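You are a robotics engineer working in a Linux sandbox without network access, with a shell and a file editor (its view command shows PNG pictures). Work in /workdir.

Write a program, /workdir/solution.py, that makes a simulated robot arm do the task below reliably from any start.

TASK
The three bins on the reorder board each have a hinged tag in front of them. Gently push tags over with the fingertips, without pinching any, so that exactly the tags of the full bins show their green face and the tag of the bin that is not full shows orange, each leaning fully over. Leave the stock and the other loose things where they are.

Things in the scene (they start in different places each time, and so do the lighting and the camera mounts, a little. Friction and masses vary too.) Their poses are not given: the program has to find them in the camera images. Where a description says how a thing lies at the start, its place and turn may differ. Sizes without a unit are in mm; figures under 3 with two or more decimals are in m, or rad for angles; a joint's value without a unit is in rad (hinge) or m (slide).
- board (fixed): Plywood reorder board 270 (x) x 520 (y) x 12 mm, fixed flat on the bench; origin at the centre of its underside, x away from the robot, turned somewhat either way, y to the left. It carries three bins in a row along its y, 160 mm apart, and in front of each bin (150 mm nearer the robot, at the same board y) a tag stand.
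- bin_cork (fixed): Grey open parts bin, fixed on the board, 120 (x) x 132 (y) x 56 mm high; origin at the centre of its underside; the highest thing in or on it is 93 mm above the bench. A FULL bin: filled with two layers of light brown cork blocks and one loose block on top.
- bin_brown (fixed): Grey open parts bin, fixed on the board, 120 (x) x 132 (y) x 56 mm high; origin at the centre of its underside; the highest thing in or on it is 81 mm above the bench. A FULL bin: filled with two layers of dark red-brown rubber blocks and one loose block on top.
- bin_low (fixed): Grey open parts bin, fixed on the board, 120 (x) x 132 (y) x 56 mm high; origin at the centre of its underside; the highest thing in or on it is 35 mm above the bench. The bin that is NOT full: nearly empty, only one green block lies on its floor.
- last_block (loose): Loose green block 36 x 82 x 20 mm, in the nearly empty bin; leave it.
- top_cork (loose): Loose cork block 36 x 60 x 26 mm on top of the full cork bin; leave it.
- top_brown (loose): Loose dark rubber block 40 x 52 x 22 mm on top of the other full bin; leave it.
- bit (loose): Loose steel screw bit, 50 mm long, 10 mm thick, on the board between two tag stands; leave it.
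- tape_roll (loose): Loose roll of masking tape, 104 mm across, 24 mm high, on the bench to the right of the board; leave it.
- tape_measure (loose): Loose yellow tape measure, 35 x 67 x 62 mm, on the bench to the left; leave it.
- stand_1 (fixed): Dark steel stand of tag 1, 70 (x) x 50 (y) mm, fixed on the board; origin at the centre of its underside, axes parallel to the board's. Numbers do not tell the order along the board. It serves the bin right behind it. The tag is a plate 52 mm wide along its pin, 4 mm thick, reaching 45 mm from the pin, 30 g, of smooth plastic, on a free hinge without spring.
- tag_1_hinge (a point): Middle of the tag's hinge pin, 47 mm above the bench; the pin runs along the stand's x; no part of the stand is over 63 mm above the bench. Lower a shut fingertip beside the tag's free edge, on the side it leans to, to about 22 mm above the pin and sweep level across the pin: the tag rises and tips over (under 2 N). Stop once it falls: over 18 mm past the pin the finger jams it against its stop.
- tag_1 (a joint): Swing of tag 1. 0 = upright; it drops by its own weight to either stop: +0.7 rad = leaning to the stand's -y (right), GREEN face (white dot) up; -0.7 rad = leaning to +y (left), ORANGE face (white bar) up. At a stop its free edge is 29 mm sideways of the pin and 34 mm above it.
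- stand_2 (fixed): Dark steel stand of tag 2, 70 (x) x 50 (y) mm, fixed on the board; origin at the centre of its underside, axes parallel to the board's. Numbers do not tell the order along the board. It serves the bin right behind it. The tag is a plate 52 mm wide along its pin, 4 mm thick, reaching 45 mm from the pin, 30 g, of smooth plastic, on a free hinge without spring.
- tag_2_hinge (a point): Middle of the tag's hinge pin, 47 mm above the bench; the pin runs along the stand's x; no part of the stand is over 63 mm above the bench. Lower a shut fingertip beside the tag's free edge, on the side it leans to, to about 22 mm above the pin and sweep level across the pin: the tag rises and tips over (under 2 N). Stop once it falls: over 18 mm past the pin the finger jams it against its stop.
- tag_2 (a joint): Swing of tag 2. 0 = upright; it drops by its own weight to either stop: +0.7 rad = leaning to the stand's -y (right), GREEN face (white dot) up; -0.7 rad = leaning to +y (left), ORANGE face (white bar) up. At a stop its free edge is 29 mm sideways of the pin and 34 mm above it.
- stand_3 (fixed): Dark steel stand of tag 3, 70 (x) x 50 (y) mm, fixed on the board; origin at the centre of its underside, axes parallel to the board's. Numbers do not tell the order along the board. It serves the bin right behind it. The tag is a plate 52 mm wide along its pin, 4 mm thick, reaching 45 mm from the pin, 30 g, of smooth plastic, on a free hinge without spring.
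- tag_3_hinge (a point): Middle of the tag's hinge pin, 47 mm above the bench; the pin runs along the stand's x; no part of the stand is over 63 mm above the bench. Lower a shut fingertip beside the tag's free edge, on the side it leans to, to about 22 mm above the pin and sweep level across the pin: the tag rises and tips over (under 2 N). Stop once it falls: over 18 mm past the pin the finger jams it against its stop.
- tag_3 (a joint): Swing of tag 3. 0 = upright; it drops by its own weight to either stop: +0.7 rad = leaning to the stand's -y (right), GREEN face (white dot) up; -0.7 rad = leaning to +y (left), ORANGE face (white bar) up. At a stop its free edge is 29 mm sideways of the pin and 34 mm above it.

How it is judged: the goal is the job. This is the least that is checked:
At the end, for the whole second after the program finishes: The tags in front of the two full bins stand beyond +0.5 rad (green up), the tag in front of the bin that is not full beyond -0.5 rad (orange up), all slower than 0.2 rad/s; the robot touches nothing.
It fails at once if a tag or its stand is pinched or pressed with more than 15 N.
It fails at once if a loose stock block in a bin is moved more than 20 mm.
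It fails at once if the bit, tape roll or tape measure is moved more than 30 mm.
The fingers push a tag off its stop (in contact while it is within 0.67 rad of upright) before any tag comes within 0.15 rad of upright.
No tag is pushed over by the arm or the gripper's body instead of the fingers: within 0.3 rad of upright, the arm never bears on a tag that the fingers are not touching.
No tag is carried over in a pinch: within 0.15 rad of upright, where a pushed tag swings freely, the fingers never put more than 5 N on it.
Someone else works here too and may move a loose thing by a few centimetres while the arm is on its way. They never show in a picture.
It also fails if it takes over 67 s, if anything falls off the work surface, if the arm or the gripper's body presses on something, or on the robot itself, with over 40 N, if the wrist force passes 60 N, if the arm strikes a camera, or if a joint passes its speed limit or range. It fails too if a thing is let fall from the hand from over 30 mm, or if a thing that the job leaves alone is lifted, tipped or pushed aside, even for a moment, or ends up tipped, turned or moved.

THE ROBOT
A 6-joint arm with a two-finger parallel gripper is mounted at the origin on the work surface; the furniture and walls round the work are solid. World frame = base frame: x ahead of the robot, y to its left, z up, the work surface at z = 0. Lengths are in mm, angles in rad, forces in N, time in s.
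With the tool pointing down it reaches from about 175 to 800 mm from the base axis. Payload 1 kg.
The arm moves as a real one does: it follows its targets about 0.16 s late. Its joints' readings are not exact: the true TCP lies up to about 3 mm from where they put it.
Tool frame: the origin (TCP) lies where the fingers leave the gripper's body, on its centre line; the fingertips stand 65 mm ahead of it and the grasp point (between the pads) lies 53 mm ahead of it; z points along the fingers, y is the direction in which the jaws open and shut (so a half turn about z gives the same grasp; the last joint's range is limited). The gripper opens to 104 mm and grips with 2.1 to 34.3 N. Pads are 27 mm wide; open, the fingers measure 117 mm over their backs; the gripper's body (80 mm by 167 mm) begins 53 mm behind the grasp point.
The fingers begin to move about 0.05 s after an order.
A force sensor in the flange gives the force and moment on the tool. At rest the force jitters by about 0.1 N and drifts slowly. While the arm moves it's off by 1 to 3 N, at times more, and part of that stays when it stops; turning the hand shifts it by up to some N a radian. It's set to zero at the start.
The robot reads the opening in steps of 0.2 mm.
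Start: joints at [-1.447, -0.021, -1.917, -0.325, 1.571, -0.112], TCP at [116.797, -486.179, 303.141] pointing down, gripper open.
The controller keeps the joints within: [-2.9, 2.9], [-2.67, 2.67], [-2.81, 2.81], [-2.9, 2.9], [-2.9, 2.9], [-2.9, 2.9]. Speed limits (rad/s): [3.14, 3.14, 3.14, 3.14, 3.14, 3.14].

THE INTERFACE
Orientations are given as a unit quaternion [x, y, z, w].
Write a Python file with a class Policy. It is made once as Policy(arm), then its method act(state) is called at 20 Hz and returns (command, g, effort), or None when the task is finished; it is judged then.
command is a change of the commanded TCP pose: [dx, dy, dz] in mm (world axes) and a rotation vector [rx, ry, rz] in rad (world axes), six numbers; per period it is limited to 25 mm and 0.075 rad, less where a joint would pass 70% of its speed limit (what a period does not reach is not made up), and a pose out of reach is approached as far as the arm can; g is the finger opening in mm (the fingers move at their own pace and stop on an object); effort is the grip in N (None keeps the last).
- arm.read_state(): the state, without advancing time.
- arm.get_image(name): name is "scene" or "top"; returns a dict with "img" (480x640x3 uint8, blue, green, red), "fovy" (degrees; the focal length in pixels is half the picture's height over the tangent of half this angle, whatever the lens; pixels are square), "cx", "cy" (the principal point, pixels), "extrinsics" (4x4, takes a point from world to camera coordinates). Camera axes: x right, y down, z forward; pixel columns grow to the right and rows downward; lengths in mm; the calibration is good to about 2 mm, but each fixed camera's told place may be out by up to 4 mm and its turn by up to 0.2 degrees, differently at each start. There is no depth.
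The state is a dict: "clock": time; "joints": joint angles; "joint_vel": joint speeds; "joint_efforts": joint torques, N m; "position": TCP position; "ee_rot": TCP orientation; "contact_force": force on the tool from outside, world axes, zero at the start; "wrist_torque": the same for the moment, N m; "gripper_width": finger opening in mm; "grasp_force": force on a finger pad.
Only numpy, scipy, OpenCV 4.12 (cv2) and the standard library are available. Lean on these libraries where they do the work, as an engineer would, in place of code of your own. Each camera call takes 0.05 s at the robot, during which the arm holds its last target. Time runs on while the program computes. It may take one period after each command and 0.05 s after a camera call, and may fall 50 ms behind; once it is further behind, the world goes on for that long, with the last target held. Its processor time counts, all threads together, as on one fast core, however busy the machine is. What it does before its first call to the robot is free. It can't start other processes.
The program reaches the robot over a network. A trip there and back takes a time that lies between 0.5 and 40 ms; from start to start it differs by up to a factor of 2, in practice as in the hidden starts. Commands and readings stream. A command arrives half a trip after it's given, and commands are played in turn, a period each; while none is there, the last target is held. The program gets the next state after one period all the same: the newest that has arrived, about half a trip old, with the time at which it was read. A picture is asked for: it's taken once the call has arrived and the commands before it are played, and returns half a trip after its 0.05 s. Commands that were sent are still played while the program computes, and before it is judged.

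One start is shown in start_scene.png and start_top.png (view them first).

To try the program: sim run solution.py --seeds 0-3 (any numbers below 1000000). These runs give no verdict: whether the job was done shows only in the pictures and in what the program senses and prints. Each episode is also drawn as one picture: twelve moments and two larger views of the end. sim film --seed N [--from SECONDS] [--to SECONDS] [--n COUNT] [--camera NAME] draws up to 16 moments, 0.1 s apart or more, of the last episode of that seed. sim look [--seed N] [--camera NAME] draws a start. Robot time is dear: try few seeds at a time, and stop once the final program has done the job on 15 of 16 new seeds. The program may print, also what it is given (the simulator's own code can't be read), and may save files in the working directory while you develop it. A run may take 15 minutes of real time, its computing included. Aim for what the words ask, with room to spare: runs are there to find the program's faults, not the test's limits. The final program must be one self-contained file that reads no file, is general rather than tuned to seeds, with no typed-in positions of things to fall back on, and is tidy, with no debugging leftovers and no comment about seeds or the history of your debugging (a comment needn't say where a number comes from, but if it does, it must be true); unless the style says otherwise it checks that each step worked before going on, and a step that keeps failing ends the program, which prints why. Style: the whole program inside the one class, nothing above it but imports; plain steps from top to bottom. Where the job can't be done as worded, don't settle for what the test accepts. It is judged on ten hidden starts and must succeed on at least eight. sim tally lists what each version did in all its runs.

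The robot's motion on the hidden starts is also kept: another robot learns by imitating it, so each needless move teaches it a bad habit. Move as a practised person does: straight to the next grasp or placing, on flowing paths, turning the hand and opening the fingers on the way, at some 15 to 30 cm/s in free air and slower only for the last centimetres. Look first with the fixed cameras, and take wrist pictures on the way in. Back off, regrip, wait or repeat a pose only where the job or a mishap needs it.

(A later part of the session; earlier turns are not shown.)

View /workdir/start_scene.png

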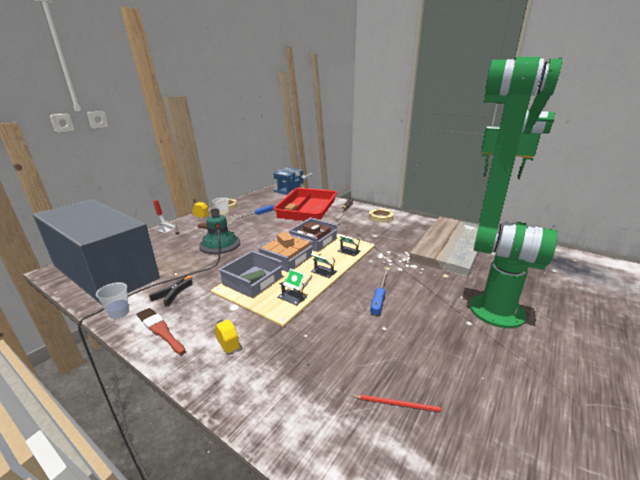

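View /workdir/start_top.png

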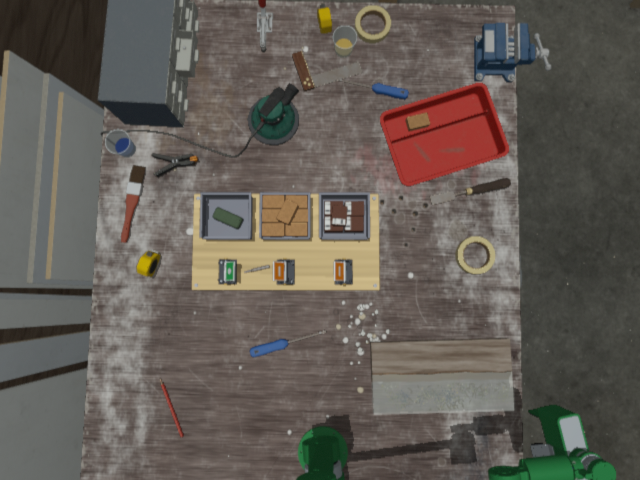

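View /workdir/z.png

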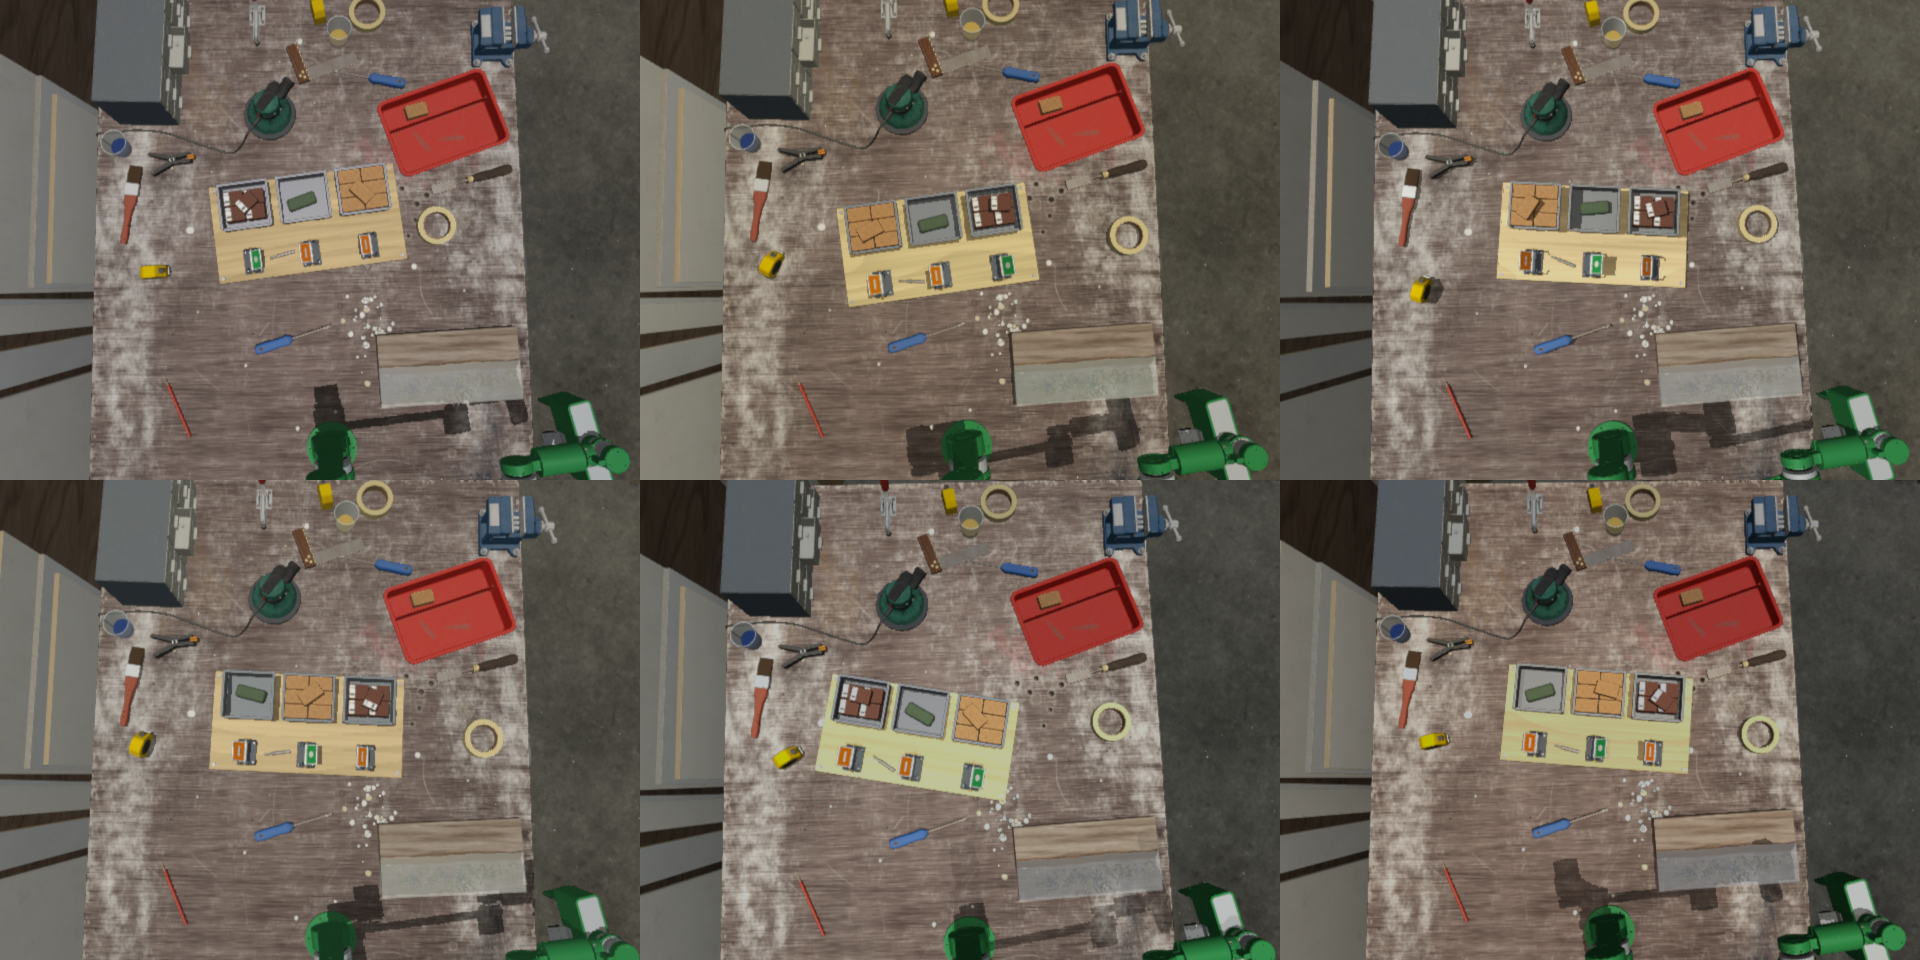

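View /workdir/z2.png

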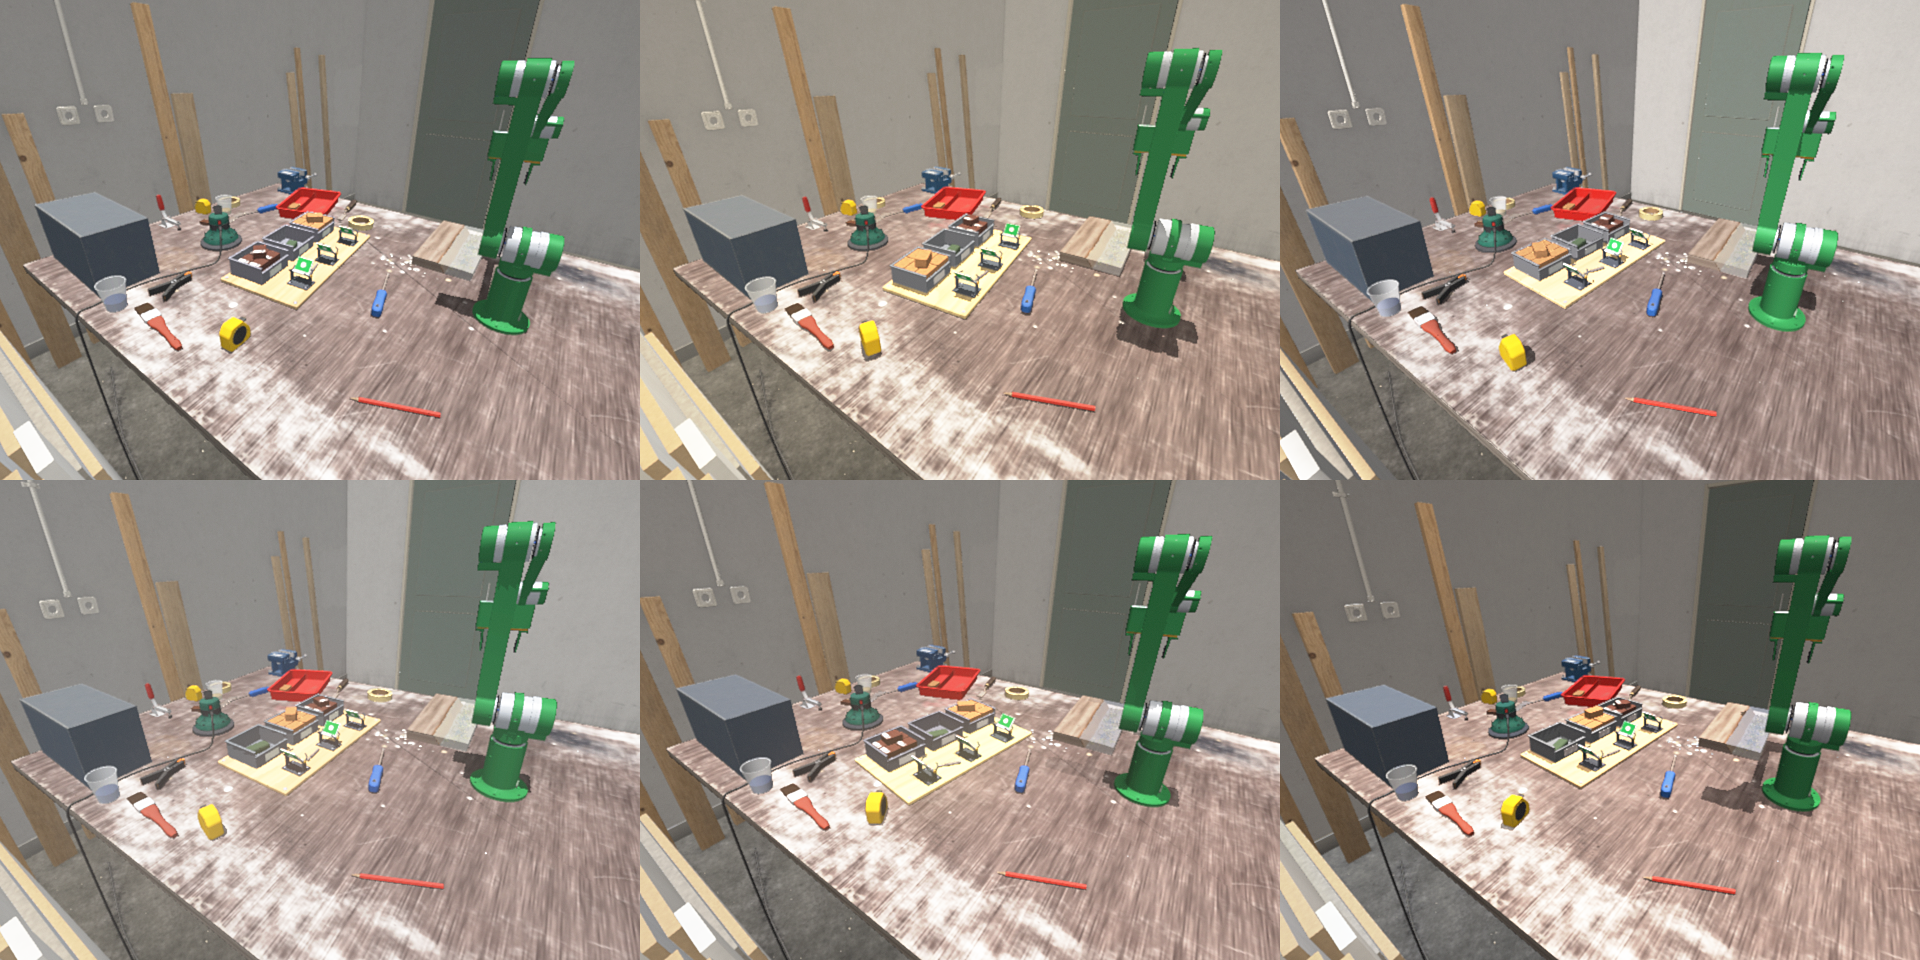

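```bash
cd /workdir; cat > u.py <<'E'
import cv2,numpy as np,pickle,glob
D=[pickle.load(open(f,'rb')) for f in sorted(glob.glob('data/c*'))]
def K(c):
    f=240/np.tan(np.radians(c['fovy'])/2); return np.array([[f,0,c['cx']],[0,f,c['cy']],[0,0,1]])
def proj(c,P):
    P=np.asarray(P,float);E=np.array(c['extrinsics']);q=(P@E[:3,:3].T+E[:3,3])@K(c).T;return q[...,:2]/q[...,2:]
def back(c,uv,z):
    E=np.array(c['extrinsics']);o=-E[:3,:3].T@E[:3,3];d=np.r_[uv,1]@np.linalg.inv(K(c)).T@E[:3,:3];return o+d*(z-o[2])/d[2]
def rect(c,z,x0,x1,y0,y1,s):
    X,Y=np.meshgrid(np.arange(x1,x0,-s),np.arange(y1,y0,-s),indexing='ij')
    uv=proj(c,np.dstack([X,Y,0*X+z])).astype('f4');return cv2.remap(c['img'],uv[...,0],uv[...,1],cv2.INTER_CUBIC)
E
python3 -c "
from u import *
R=[rect(d['top'],64,380,780,-280,460,.8) for d in D]
cv2.imwrite('z.png',np.vstack([np.hstack(R[i:i+2]) for i in (0,2,4)]))
for d in D:
  for n in ('top','scene'):
    E=np.array(d[n]['extrinsics']);print(-E[:3,:3].T@E[:3,3],end='')
  print()
"
```

View /workdir/z.png

```text
[ 426.07744207   31.51078624 1396.11672099][-26.57140702 847.51741535 555.23105653]
[ 426.0757741    38.62952084 1374.14342592][-16.14368565 856.00503966 545.12129832]
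[ 410.59441226   32.06141672 1400.77789841][-35.47362077 836.29296837 551.1118329 ]
[ 423.82599102   50.07508404 1377.03918894][-31.44955837 838.20439655 540.53673295]
[ 427.85570612   37.12662008 1371.61529554][-19.86954208 858.93326825 564.98676472]
[ 401.64650118   37.67352034 1401.03586642][-25.50119917 864.59991383 542.63578659]
```

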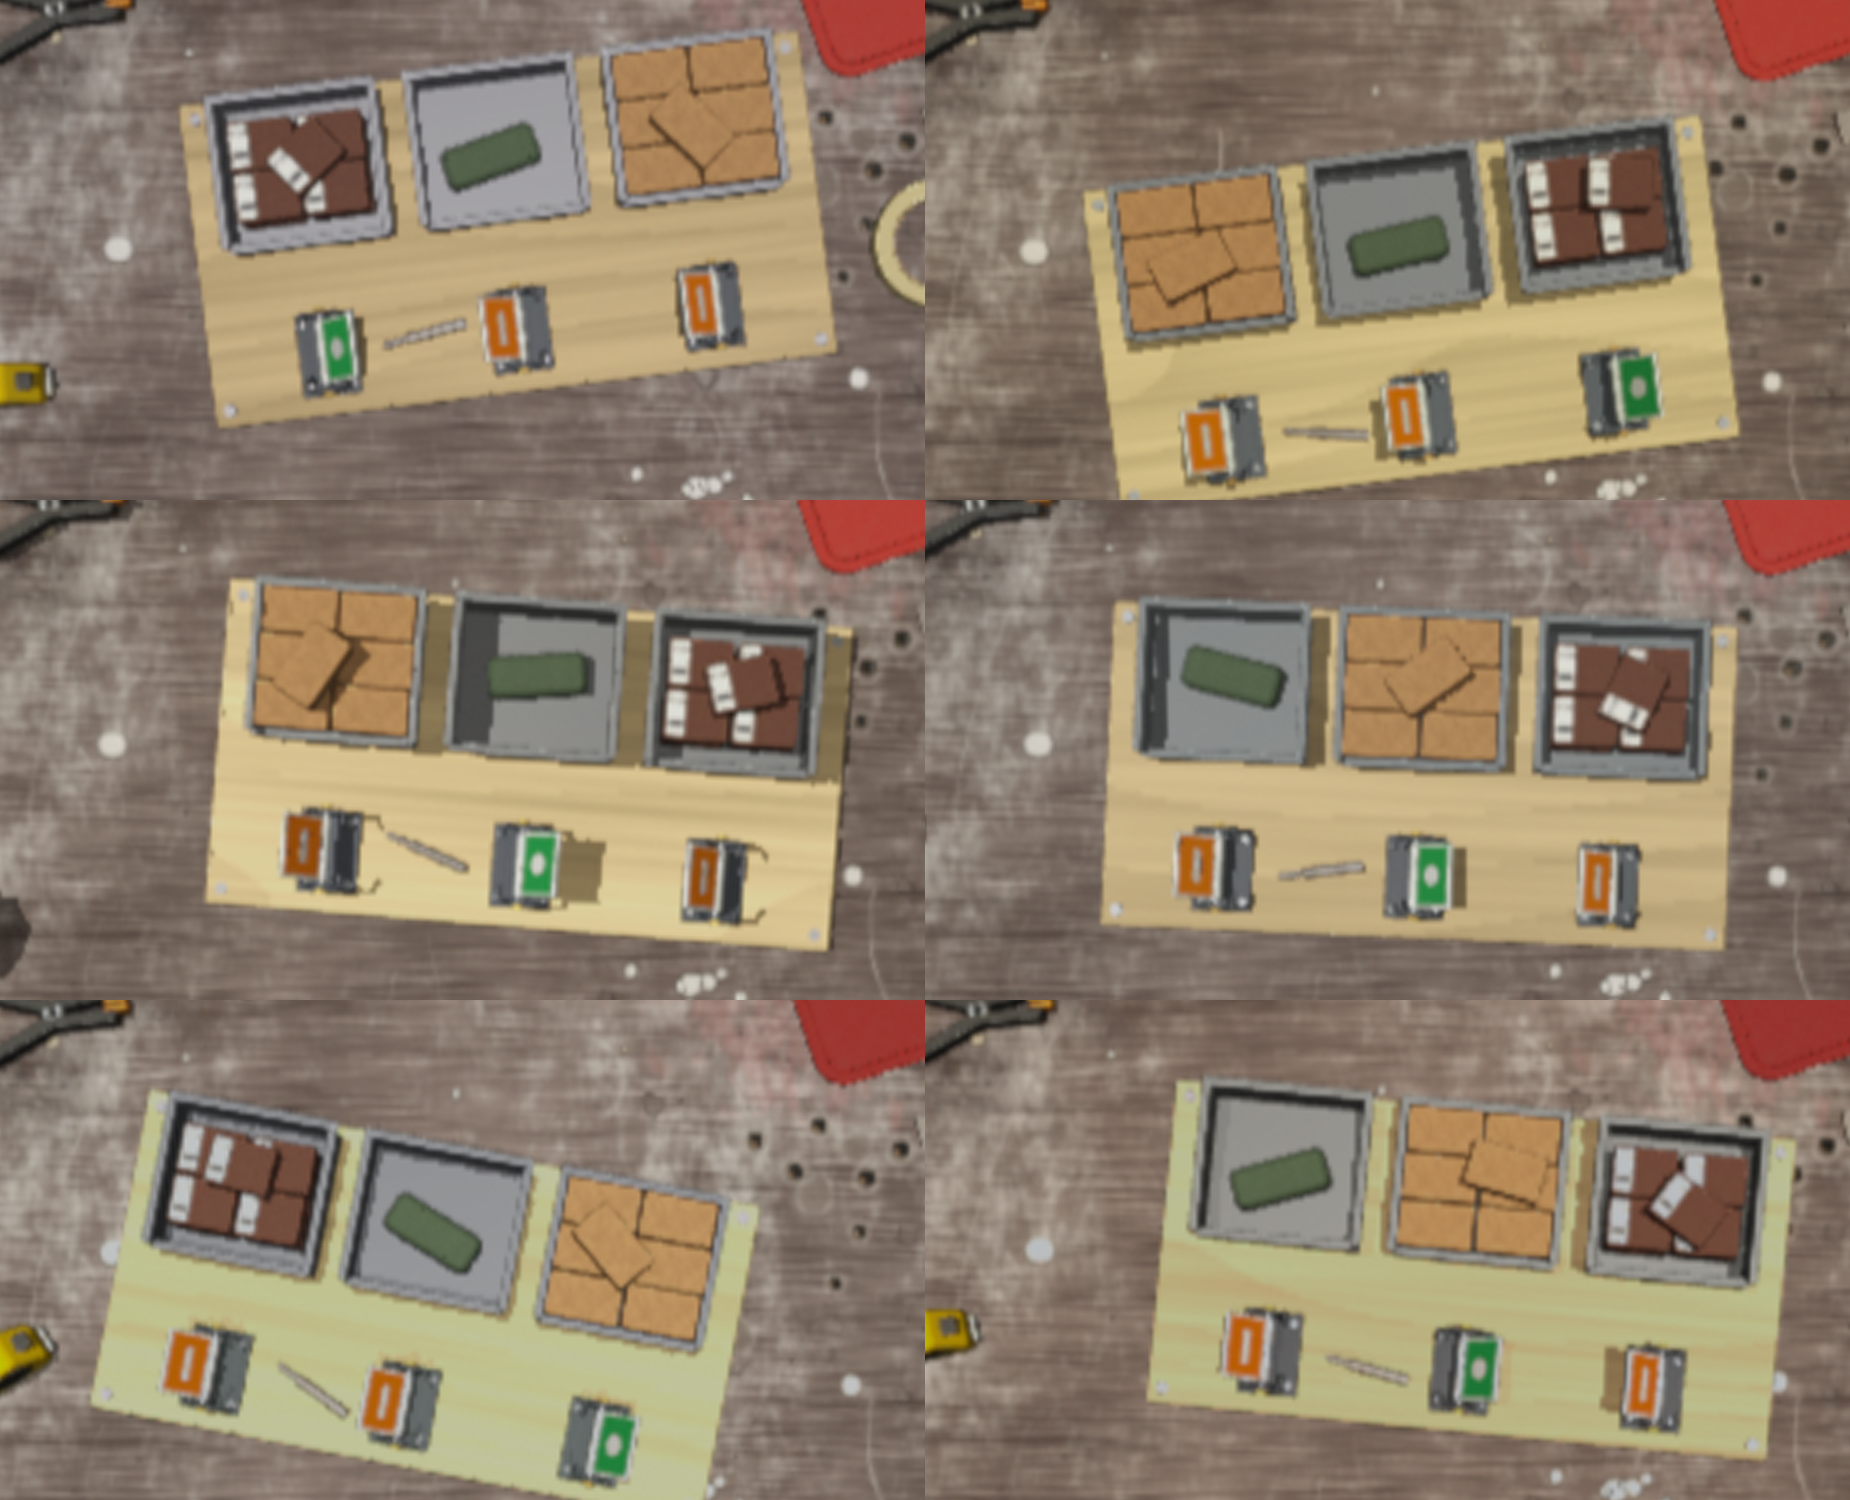

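```bash
cd /workdir; python3 -c "
from u import *
a=D[1]['scene']['img'][90:200,470:590];b=D[3]['scene']['img'][220:310,265:385];c=D[2]['scene']['img'][215:305,265:385]
z=lambda x:cv2.resize(x,None,fx=7,fy=7,interpolation=cv2.INTER_CUBIC)
t=rect(D[3]['top'],66,450,560,-120,240,360/1680)
cv2.imwrite('z.png',np.vstack([np.hstack([z(a),z(D[4]['scene']['img'][95:205,475:595])]),np.hstack([z(b),z(c)]),t[:,:1680]]))
"; mkdir -p looks; time (for s in 10 11 12 13; do sim look --seed $s --camera top; done)
```

View /workdir/z.png

```text
picture: /workdir/pics/look_4.png
picture: /workdir/pics/look_5.png
picture: /workdir/pics/look_6.png
picture: /workdir/pics/look_7.png

real	0m19.962s
user	0m0.187s
sys	0m0.051s
```

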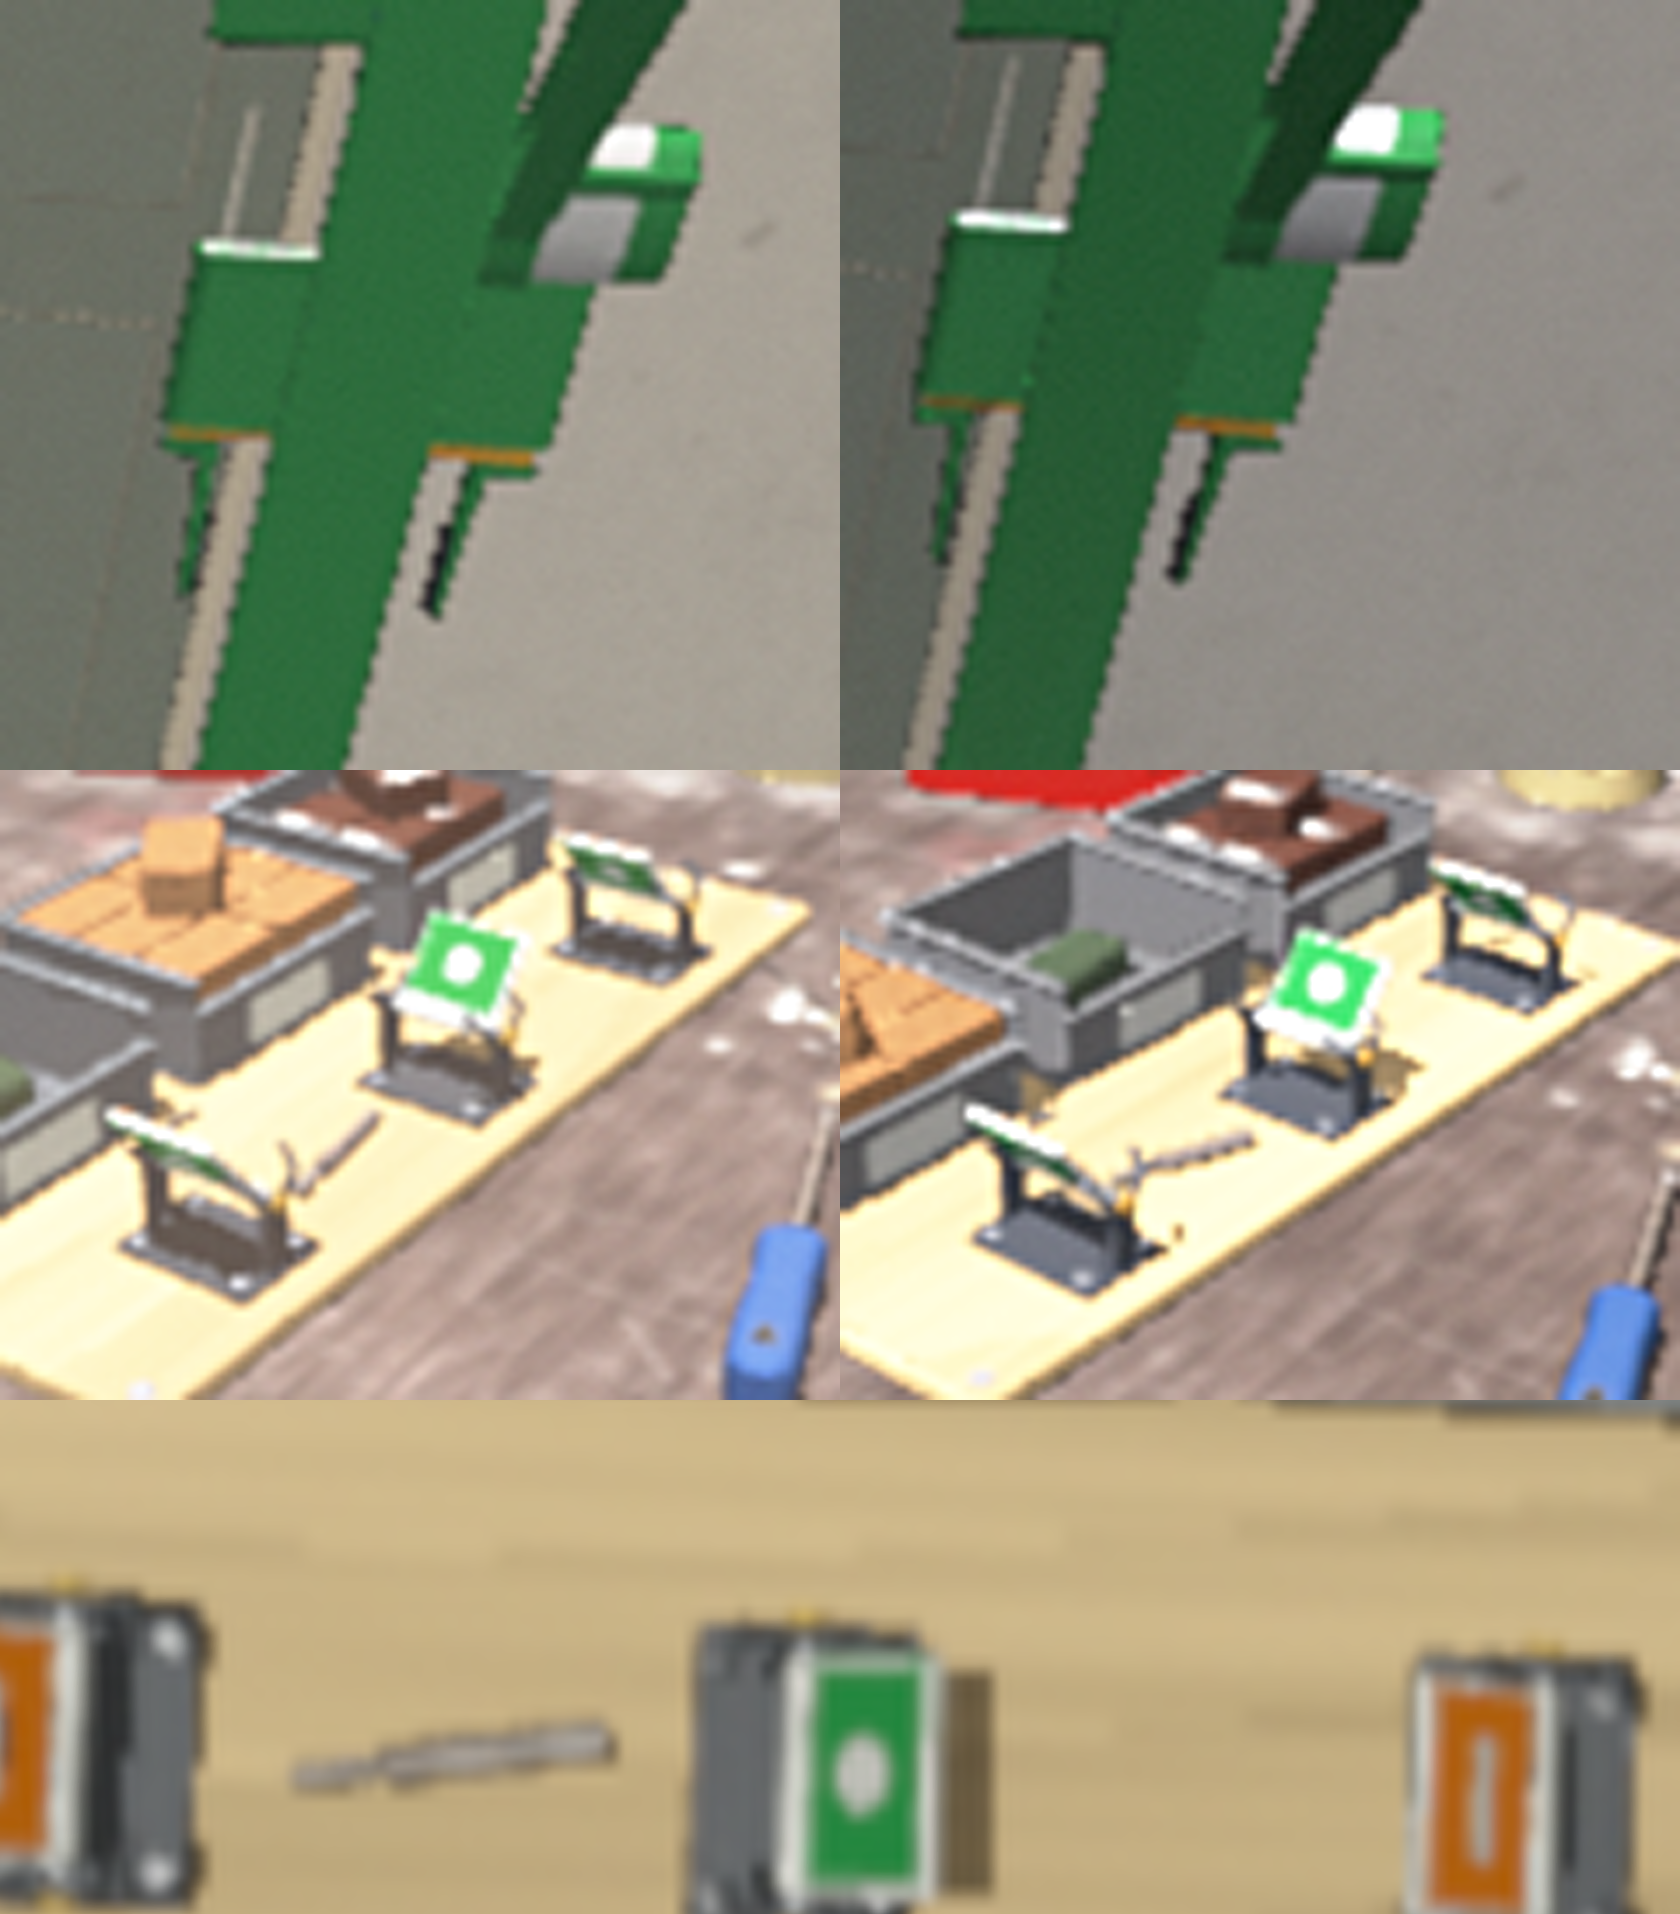

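```bash
cd /workdir; cp pics/look_3.png looks/top_3.png; for i in 4 5 6 7; do cp pics/look_$i.png looks/top_$((i+6)).png; done; for s in $(seq 14 58); do f=$(sim look --seed $s --camera top | sed 's/picture: //'); cp $f looks/top_$s.png; done; ls looks | wc -l
python3 -c "
import cv2,numpy as np,glob
I=[cv2.imread(f)[140:330,170:440] for f in sorted(glob.glob('looks/top*'))][:49]
cv2.imwrite('z.png',np.vstack([np.hstack(I[i:i+7]) for i in range(0,49,7)]))"
```

View /workdir/z.png

```text
50
```

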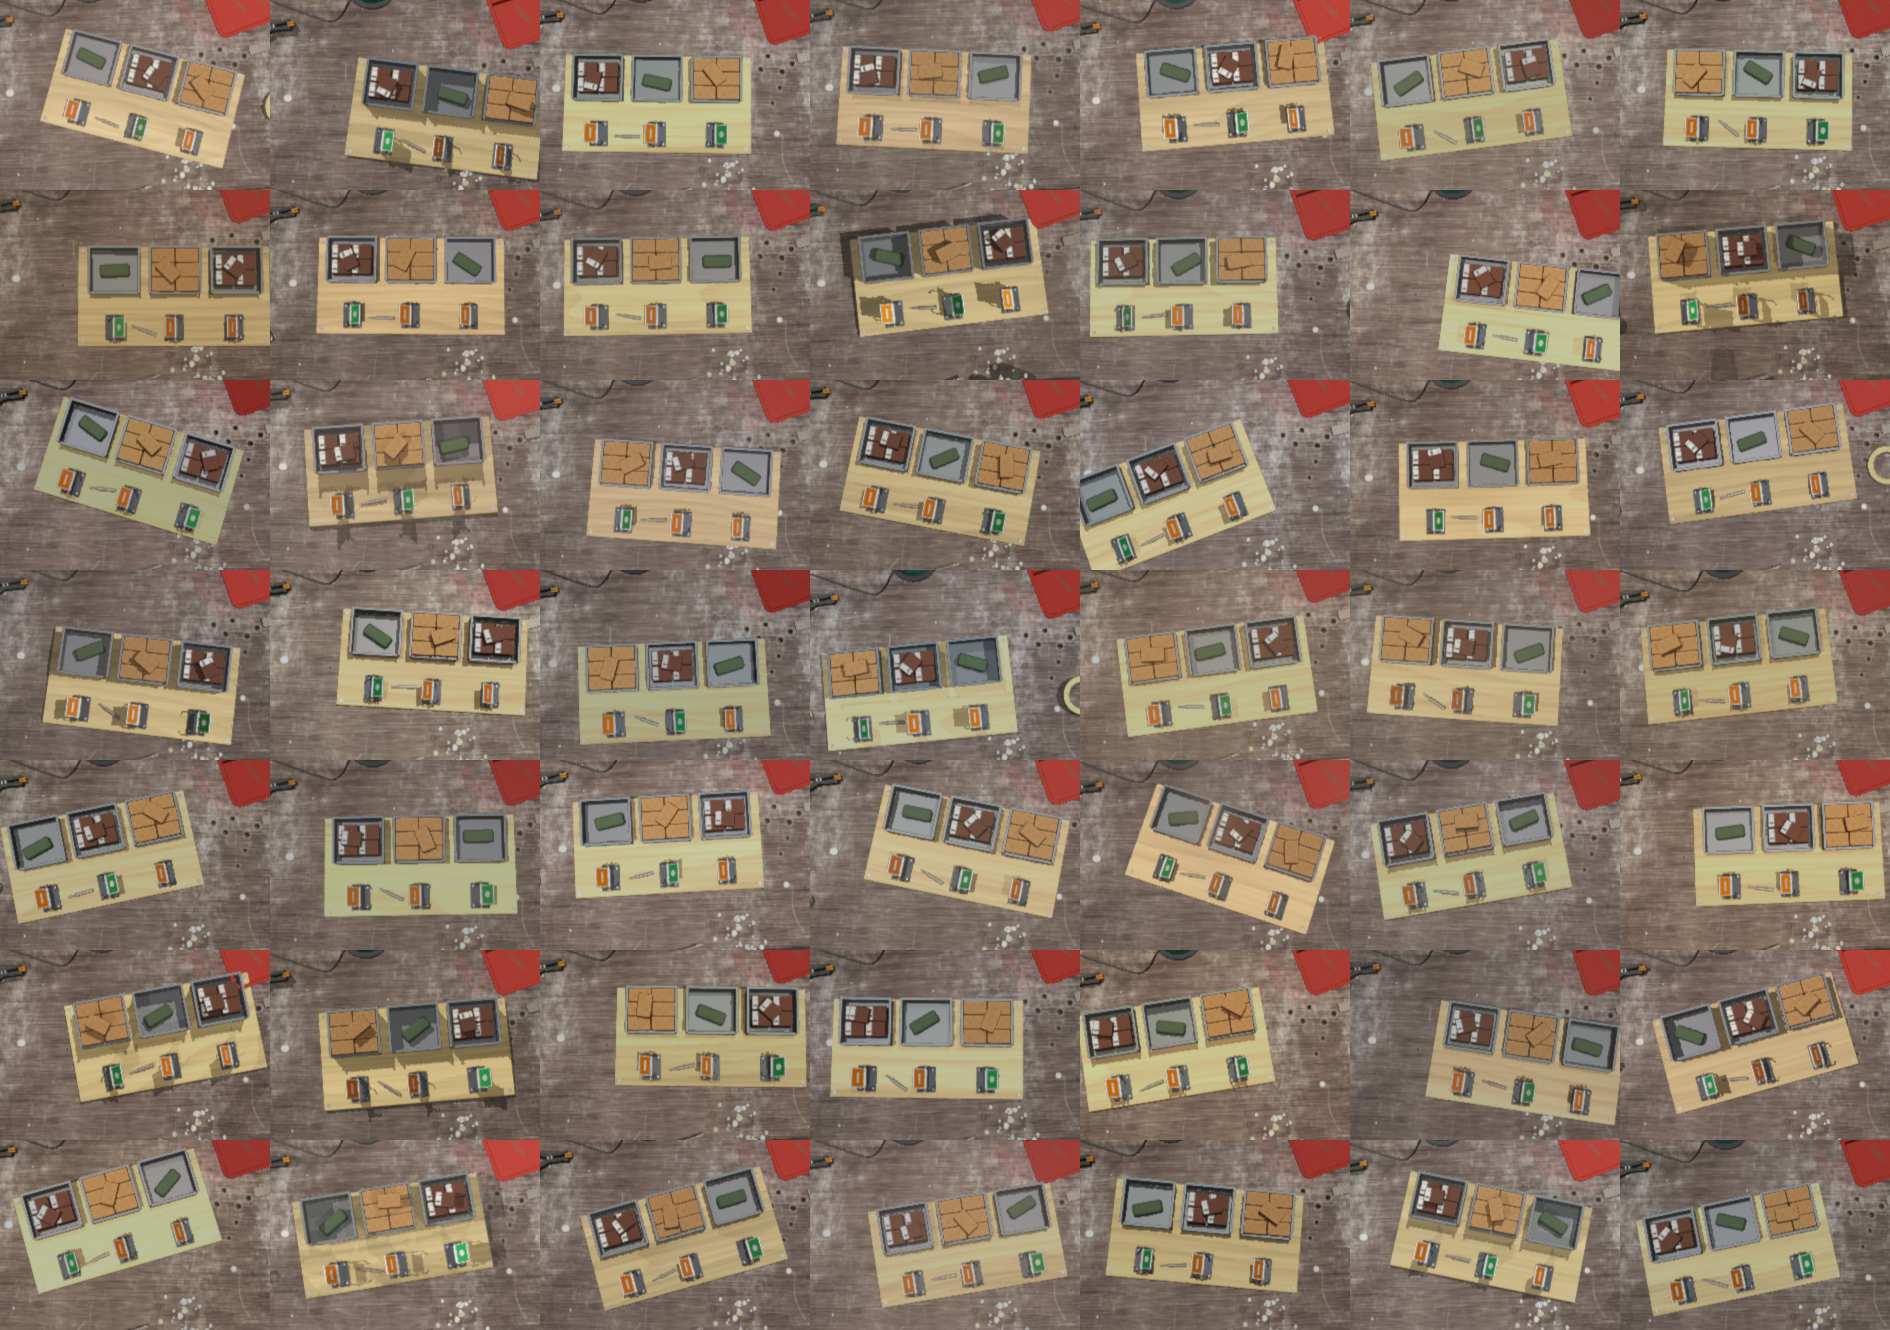

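```bash
cd /workdir; cat > solution.py <<'E'
"""Set the three tags of the reorder board: green for a full bin, orange for the low one."""
import itertools

import cv2
import numpy as np
from scipy.interpolate import CubicSpline
from scipy.ndimage import maximum_filter
from scipy.spatial.transform import Rotation


class Policy:
    # A tag's state is the side of the board's y it leans to.
    GREEN, ORANGE = -1, 1

    # Board and tags (mm, rad)
    PITCH = 160.0
    BIN_BEHIND = 150.0
    STOCK_Z = 55.0
    PIN_Z = 47.0
    LEAN = 0.7
    FACE_SIDE, FACE_Z = 14.0, 67.0      # middle of the coloured patch at a stop

    def __init__(self, arm):
        self.arm = arm

    @staticmethod
    def plane_view(shot, centre, right, down, size):
        """Resample a picture onto a plane; `right` and `down` are one pixel's steps in mm."""
        f = shot["img"].shape[0] / 2 / np.tan(np.radians(shot["fovy"]) / 2)
        lens = np.array([[f, 0, shot["cx"]], [0, f, shot["cy"]], [0, 0, 1]])
        corner = centre - right * (size[0] - 1) / 2 - down * (size[1] - 1) / 2
        plane = np.vstack([np.column_stack([right, down, corner]), [0, 0, 1]])
        warp = lens @ np.asarray(shot["extrinsics"])[:3] @ plane
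        view = cv2.warpPerspective(shot["img"], warp, size, flags=cv2.INTER_LINEAR | cv2.WARP_INVERSE_MAP)
        return view.astype(np.float32) / 255, plane[:3]

    def face_colours(self, view):
        hue, sat, val = cv2.split(cv2.cvtColor(view, cv2.COLOR_BGR2HSV))
        vivid = sat * sat * (val > 0.1)
        return {self.GREEN: vivid * (abs(hue - 138) < 25), self.ORANGE: vivid * (abs(hue - 26) < 10)}

    def find_tags(self, shot):
        step = 2.5
        view, to_world = self.plane_view(shot, np.array([500, 0, self.FACE_Z]), np.array([0, -step, 0]), np.array([-step, 0, 0]), (480, 260))
        faces = []
        for side, colour in self.face_colours(view).items():
            blob = cv2.blur(colour, (11, 19)) - 2 * (cv2.blur(colour, (25, 31)) * 25 * 31 - cv2.blur(colour, (15, 23)) * 15 * 23) / (25 * 31 - 15 * 23)
            blob = cv2.GaussianBlur(blob, (0, 0), 1.5)
            for r, c in np.argwhere((blob == maximum_filter(blob, 21)) & (blob > 0.02)):
                win = cv2.getRectSubPix(colour, (17, 25), (float(c), float(r)))
                mask = (win > 0.4 * np.percentile(win, 90)).astype(np.uint8)
                m = cv2.moments(cv2.convexHull(cv2.findNonZero(mask)))
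                if m['m00']==0: continue
                px = [c - 8 + m["m10"] / m["m00"], r - 12 + m["m01"] / m["m00"], 1]
                faces.append((blob[r, c], side, (to_world @ px)[:2], m['m00']*step*step))
        return faces
E
cat > t1.py <<'E'
from u import *
from solution import Policy
p=Policy(None)
S=[d['top'] for d in D]+[dict(D[3]['top'],img=cv2.imread(f)) for f in sorted(glob.glob('looks/top*'))]
for k,s in enumerate(S):
    F=sorted(p.find_tags(s),key=lambda f:-f[0])
    print(k,' | '.join(f"{f[0]:.2f} {f[1]:2d} {f[2][0]:.0f},{f[2][1]:.0f} a{f[3]:.0f}" for f in F[:7]))
E
python3 t1.py
```

```text
0 0.39  1 518,59 a900 | 0.31  1 537,-100 a772 | 0.18 -1 502,190 a644 | 0.13  1 734,514 a1341 | 0.08  1 780,364 a331 | 0.03  1 660,247 a1291 | 0.02  1 664,201 a1659
1 0.49  1 427,235 a1072 | 0.43  1 447,76 a950 | 0.24 -1 470,-111 a922 | 0.15  1 732,521 a1362 | 0.12  1 631,-109 a2100 | 0.12  1 626,-55 a1812 | 0.11  1 598,-58 a2112
2 0.45  1 504,218 a966 | 0.33  1 479,-102 a741 | 0.20 -1 489,29 a753 | 0.14  1 738,520 a1362 | 0.09  1 782,369 a369 | 0.08  1 607,-101 a1619 | 0.05  1 608,-159 a1884
3 0.45  1 488,243 a938 | 0.32  1 475,-77 a744 | 0.20 -1 479,55 a697 | 0.13  1 738,518 a1319 | 0.09  1 784,368 a334 | 0.06  1 606,-129 a1847 | 0.06  1 637,-77 a1622
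4 0.47  1 489,310 a1112 | 0.44  1 460,153 a941 | 0.23 -1 424,-31 a834 | 0.15  1 731,516 a1312 | 0.09  1 619,289 a1678 | 0.07  1 776,366 a350 | 0.05  1 613,232 a2009
5 0.45  1 503,204 a997 | 0.28  1 472,-114 a781 | 0.22 -1 485,16 a766 | 0.16  1 733,516 a1306 | 0.08  1 640,-121 a1106 | 0.07  1 628,-179 a1594 | 0.06  1 603,-171 a2191
6 0.32  1 544,236 a1050 | 0.23  1 466,-68 a769 | 0.09 -1 171,-559 a1959 | 0.08  1 732,551 a1375 | 0.06  1 662,52 a1394 | 0.06  1 622,6 a2088 | 0.06  1 632,60 a1909
7 0.34  1 446,-16 a794 | 0.28  1 426,-175 a684 | 0.20 -1 463,115 a772 | 0.13  1 726,525 a1275 | 0.09  1 771,375 a319 | 0.06  1 623,124 a1938 | 0.06  1 617,75 a1569
8 0.47  1 484,291 a988 | 0.41  1 482,135 a909 | 0.25 -1 480,-49 a831 | 0.14  1 753,526 a1241 | 0.09  1 640,291 a1934 | 0.08  1 795,377 a325 | 0.07  1 617,239 a1975
9 0.33  1 499,280 a1116 | 0.31  1 492,121 a1009 | 0.11 -1 483,-67 a903 | 0.08  1 751,528 a1416 | 0.08  1 655,221 a2047 | 0.07  1 626,273 a1556 | 0.07  1 801,380 a291
10 0.41  1 495,188 a950 | 0.28  1 524,-132 a753 | 0.20 -1 511,-0 a869 | 0.13  1 714,534 a1338 | 0.08  1 765,387 a322 | 0.07  1 646,-7 a2022 | 0.05  1 670,46 a1706
11 0.34  1 470,276 a1119 | 0.28  1 514,-43 a853 | 0.08 -1 496,88 a809 | 0.08  1 740,526 a1325 | 0.06  1 673,-14 a1862 | 0.05  1 680,-71 a1778 | 0.05  1 651,-72 a1891
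12 0.46  1 497,236 a972 | 0.38  1 495,79 a825 | 0.24 -1 491,-106 a794 | 0.16  1 648,-77 a1888 | 0.15  1 744,517 a1225 | 0.13  1 646,-129 a1781 | 0.07  1 789,371 a362
13 0.31  1 473,-20 a819 | 0.27  1 472,-181 a706 | 0.11 -1 472,112 a725 | 0.08  1 749,538 a1478 | 0.06  1 605,-174 a2069 | 0.05  1 610,-229 a1922 | 0.05  1 637,-231 a1875
14 0.35  1 505,71 a825 | 0.29  1 505,-85 a747 | 0.16 -1 506,201 a634 | 0.13  1 733,511 a1278 | 0.08  1 635,231 a1897 | 0.07  1 780,366 a319 | 0.06  1 658,177 a1966
15 0.33  1 500,290 a938 | 0.30  1 504,134 a859 | 0.15 -1 508,-51 a816 | 0.09 -1 163,-571 a1378 | 0.07  1 726,530 a1288 | 0.06  1 775,385 a334 | 0.06  1 617,299 a1138
16 0.42  1 507,223 a991 | 0.29  1 546,-91 a703 | 0.22 -1 530,38 a822 | 0.12  1 735,550 a1400 | 0.08  1 784,400 a300 | 0.07 -1 163,-566 a1378 | 0.04  1 710,-119 a1825
17 0.32  1 502,170 a934 | 0.29  1 505,13 a759 | 0.06  1 734,532 a1334 | 0.06  1 776,384 a291 | 0.06 -1 498,299 a616 | 0.04  1 620,341 a1247 | 0.04  1 655,278 a1944
18 0.41  1 451,110 a884 | 0.27  1 418,-202 a644 | 0.23 -1 432,-74 a862 | 0.15  1 728,516 a1275 | 0.09  1 585,100 a1853 | 0.06  1 603,44 a1688 | 0.06  1 771,369 a400
19 0.40  1 528,103 a812 | 0.32  1 542,-53 a741 | 0.17 -1 516,233 a678 | 0.14  1 804,392 a362 | 0.13  1 763,542 a1397 | 0.07  1 653,127 a1825 | 0.07  1 687,132 a1669
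20 0.43  1 571,253 a1091 | 0.39  1 524,100 a1000 | 0.20 -1 470,-80 a938 | 0.15  1 755,520 a1253 | 0.05  1 802,371 a372 | 0.04  1 800,371 a456 | 0.02  1 635,-413 a1000
21 0.32  1 503,249 a994 | 0.23  1 529,-66 a797 | 0.11 -1 518,63 a838 | 0.09  1 758,539 a1372 | 0.08  1 663,268 a1809 | 0.06  1 801,389 a328 | 0.06  1 802,389 a309
22 0.24  1 457,68 a884 | 0.20  1 447,-91 a762 | 0.12  1 731,530 a1194 | 0.10 -1 467,196 a578 | 0.08  1 778,383 a284 | 0.06  1 586,65 a1700 | 0.05  1 587,11 a1900
23 0.45  1 524,267 a1044 | 0.39  1 495,113 a888 | 0.23 -1 460,-68 a875 | 0.16  1 806,387 a309 | 0.15  1 763,536 a1291 | 0.10  1 650,249 a1716 | 0.05  1 644,192 a1938
24 0.39  1 443,179 a969 | 0.33  1 500,29 a819 | 0.16 -1 395,302 a612 | 0.13  1 732,557 a1272 | 0.09  1 783,409 a319 | 0.09 -1 165,-571 a1459 | 0.02  1 497,-394 a1162
25 0.38  1 467,61 a838 | 0.32  1 472,-97 a700 | 0.16 -1 464,191 a584 | 0.14  1 723,522 a1309 | 0.07  1 770,375 a334 | 0.07  1 595,228 a2184 | 0.07  1 620,173 a1828
26 0.37  1 537,70 a856 | 0.31  1 558,-87 a722 | 0.17 -1 518,199 a691 | 0.13  1 742,523 a1256 | 0.08  1 791,377 a319 | 0.04 -1 164,-582 a1419 | 0.03  1 672,259 a938
27 0.36  1 472,233 a1016 | 0.32  1 454,77 a909 | 0.15 -1 433,-108 a844 | 0.09  1 803,367 a331 | 0.07  1 759,516 a1306 | 0.05  1 565,-88 a1725 | 0.03  1 625,-433 a953
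28 0.35  1 517,13 a797 | 0.26  1 509,-144 a659 | 0.19 -1 524,143 a675 | 0.15  1 746,536 a1319 | 0.08  1 791,387 a325 | 0.07  1 636,-196 a1831 | 0.06  1 664,-199 a1931
29 0.47  1 426,244 a1016 | 0.34  1 441,-72 a725 | 0.24 -1 436,58 a775 | 0.14  1 735,541 a1275 | 0.07  1 782,392 a334 | 0.03  1 588,45 a1841 | 0.02  1 559,97 a1081
30 0.41  1 430,151 a962 | 0.35  1 447,-6 a806 | 0.16 -1 416,280 a578 | 0.13  1 713,510 a1194 | 0.09  1 760,364 a316
31 0.34  1 452,229 a1116 | 0.22  1 496,-86 a825 | 0.07 -1 477,43 a716 | 0.07  1 743,540 a1494 | 0.04  1 795,392 a338 | 0.04  1 662,-113 a1897 | 0.04  1 656,-3 a688
32 0.30  1 502,302 a1162 | 0.27  1 491,144 a1000 | 0.09 -1 479,-43 a888 | 0.06  1 741,534 a1459 | 0.06  1 787,384 a338 | 0.05  1 647,83 a1778 | 0.04  1 622,85 a1962
33 0.36  1 505,124 a966 | 0.30  1 523,-33 a822 | 0.14  1 660,146 a2000 | 0.13  1 723,511 a1319 | 0.12  1 638,91 a1934 | 0.11  1 666,93 a1891 | 0.09 -1 490,254 a644
34 0.46  1 468,313 a1047 | 0.35  1 535,4 a812 | 0.18 -1 507,131 a750 | 0.15  1 738,520 a1278 | 0.09  1 781,371 a291 | 0.06  1 639,139 a1838 | 0.03  1 605,191 a1678
35 0.39  1 473,206 a1041 | 0.35  1 477,46 a847 | 0.17 -1 481,-143 a959 | 0.11  1 727,520 a1288 | 0.09  1 632,157 a2031 | 0.09  1 609,157 a2041 | 0.09  1 606,208 a2038
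36 0.47  1 524,261 a959 | 0.34  1 543,-54 a784 | 0.20 -1 535,76 a753 | 0.14  1 745,516 a1269 | 0.08 -1 167,-599 a1688 | 0.08  1 794,369 a334 | 0.04  1 707,-91 a1253
37 0.33  1 556,202 a1053 | 0.26  1 492,-113 a816 | 0.12  1 745,506 a1281 | 0.10 -1 519,17 a794 | 0.09  1 788,357 a312 | 0.05  1 651,27 a1722 | 0.05  1 671,-37 a1788
38 0.20  1 459,-80 a794 | 0.20  1 507,71 a953 | 0.10  1 723,528 a1312 | 0.08 -1 548,195 a684 | 0.06  1 768,380 a316 | 0.04  1 617,-15 a1894 | 0.02  1 535,173 a1262
39 0.32  1 477,269 a1097 | 0.28  1 505,112 a947 | 0.13 -1 537,-72 a988 | 0.08  1 735,526 a1272 | 0.06  1 778,377 a328 | 0.05  1 633,300 a1741 | 0.05  1 641,246 a1931
40 0.45  1 502,150 a919 | 0.37  1 508,-9 a800 | 0.24 -1 516,-194 a941 | 0.15  1 740,532 a1350 | 0.10  1 673,7 a1191 | 0.09  1 669,-50 a1728 | 0.08  1 644,-48 a2034
41 0.37  1 527,-10 a828 | 0.30  1 557,-166 a712 | 0.18 -1 502,118 a722 | 0.15  1 735,519 a1306 | 0.08  1 783,372 a362 | 0.04  1 701,-187 a1900 | 0.03  1 683,-141 a1903
42 0.44  1 468,207 a1016 | 0.38  1 482,49 a831 | 0.24 -1 498,-136 a962 | 0.14  1 721,535 a1241 | 0.12  1 627,-91 a2200 | 0.11  1 632,-142 a1994 | 0.08  1 768,387 a312
43 0.44  1 529,150 a928 | 0.36  1 528,-10 a762 | 0.26 -1 526,-199 a991 | 0.16  1 749,523 a1338 | 0.12 -1 167,-599 a1672 | 0.09  1 686,-220 a1906 | 0.08  1 798,374 a316
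44 0.49  1 496,298 a978 | 0.44  1 495,138 a925 | 0.25 -1 494,-51 a800 | 0.14  1 734,525 a1259 | 0.10  1 787,378 a319 | 0.08 -1 164,-599 a1441 | 0.02  1 615,-81 a1834
45 0.46  1 470,336 a1044 | 0.42  1 495,181 a894 | 0.18 -1 525,-1 a816 | 0.15  1 713,524 a1344 | 0.13  1 632,310 a1953 | 0.13  1 605,305 a2047 | 0.12  1 596,359 a2166
46 0.30  1 486,143 a1003 | 0.19  1 440,-171 a722 | 0.11 -1 459,-42 a853 | 0.08  1 634,70 a1859 | 0.08  1 790,361 a322 | 0.08  1 748,511 a1309 | 0.07  1 645,117 a1656
47 0.29  1 513,63 a838 | 0.23  1 556,-89 a709 | 0.15 -1 478,188 a681 | 0.13  1 742,519 a1291 | 0.08  1 786,371 a325 | 0.07  1 482,154 a2022 | 0.07  1 654,171 a1197
48 0.39  1 546,109 a900 | 0.32  1 591,-44 a769 | 0.18  1 807,400 a366 | 0.18 -1 509,236 a712 | 0.16  1 764,552 a1394 | 0.08  1 668,260 a1875 | 0.08  1 623,295 a1844
49 0.42  1 478,262 a1016 | 0.38  1 505,106 a878 | 0.21 -1 536,-77 a944 | 0.13  1 735,536 a1319 | 0.08  1 782,387 a347 | 0.04  1 699,-69 a1634 | 0.02  1 654,-24 a1666
50 0.39  1 454,195 a975 | 0.34  1 498,43 a853 | 0.22 -1 550,-137 a925 | 0.13  1 750,502 a1231 | 0.08  1 795,355 a334 | 0.05  1 607,244 a1562 | 0.05  1 618,192 a2019
51 0.28  1 454,166 a981 | 0.23  1 481,11 a862 | 0.10 -1 512,-170 a1000 | 0.09  1 736,529 a1297 | 0.09  1 609,199 a1838 | 0.06  1 614,145 a1972 | 0.06  1 781,381 a294
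52 0.39  1 507,117 a909 | 0.33  1 493,-41 a784 | 0.17 -1 519,250 a619 | 0.15  1 735,554 a1322 | 0.09  1 635,116 a1594 | 0.09  1 783,405 a309 | 0.09 -1 166,-574 a1547
53 0.40  1 539,238 a984 | 0.28  1 476,-70 a747 | 0.19 -1 502,56 a775 | 0.14  1 722,542 a1241 | 0.09 -1 164,-569 a1428 | 0.08  1 772,394 a344 | 0.06  1 662,214 a1631
54 0.44  1 435,273 a1016 | 0.39  1 468,118 a891 | 0.23 -1 508,-65 a891 | 0.14  1 722,507 a1206 | 0.09  1 768,360 a284 | 0.09  1 559,298 a1781 | 0.07  1 575,251 a2072
55 0.35  1 479,232 a900 | 0.25  1 485,-83 a741 | 0.09  1 641,29 a1784 | 0.08  1 616,29 a1850 | 0.08  1 619,82 a2281 | 0.06  1 797,402 a356 | 0.06  1 751,552 a1434
```

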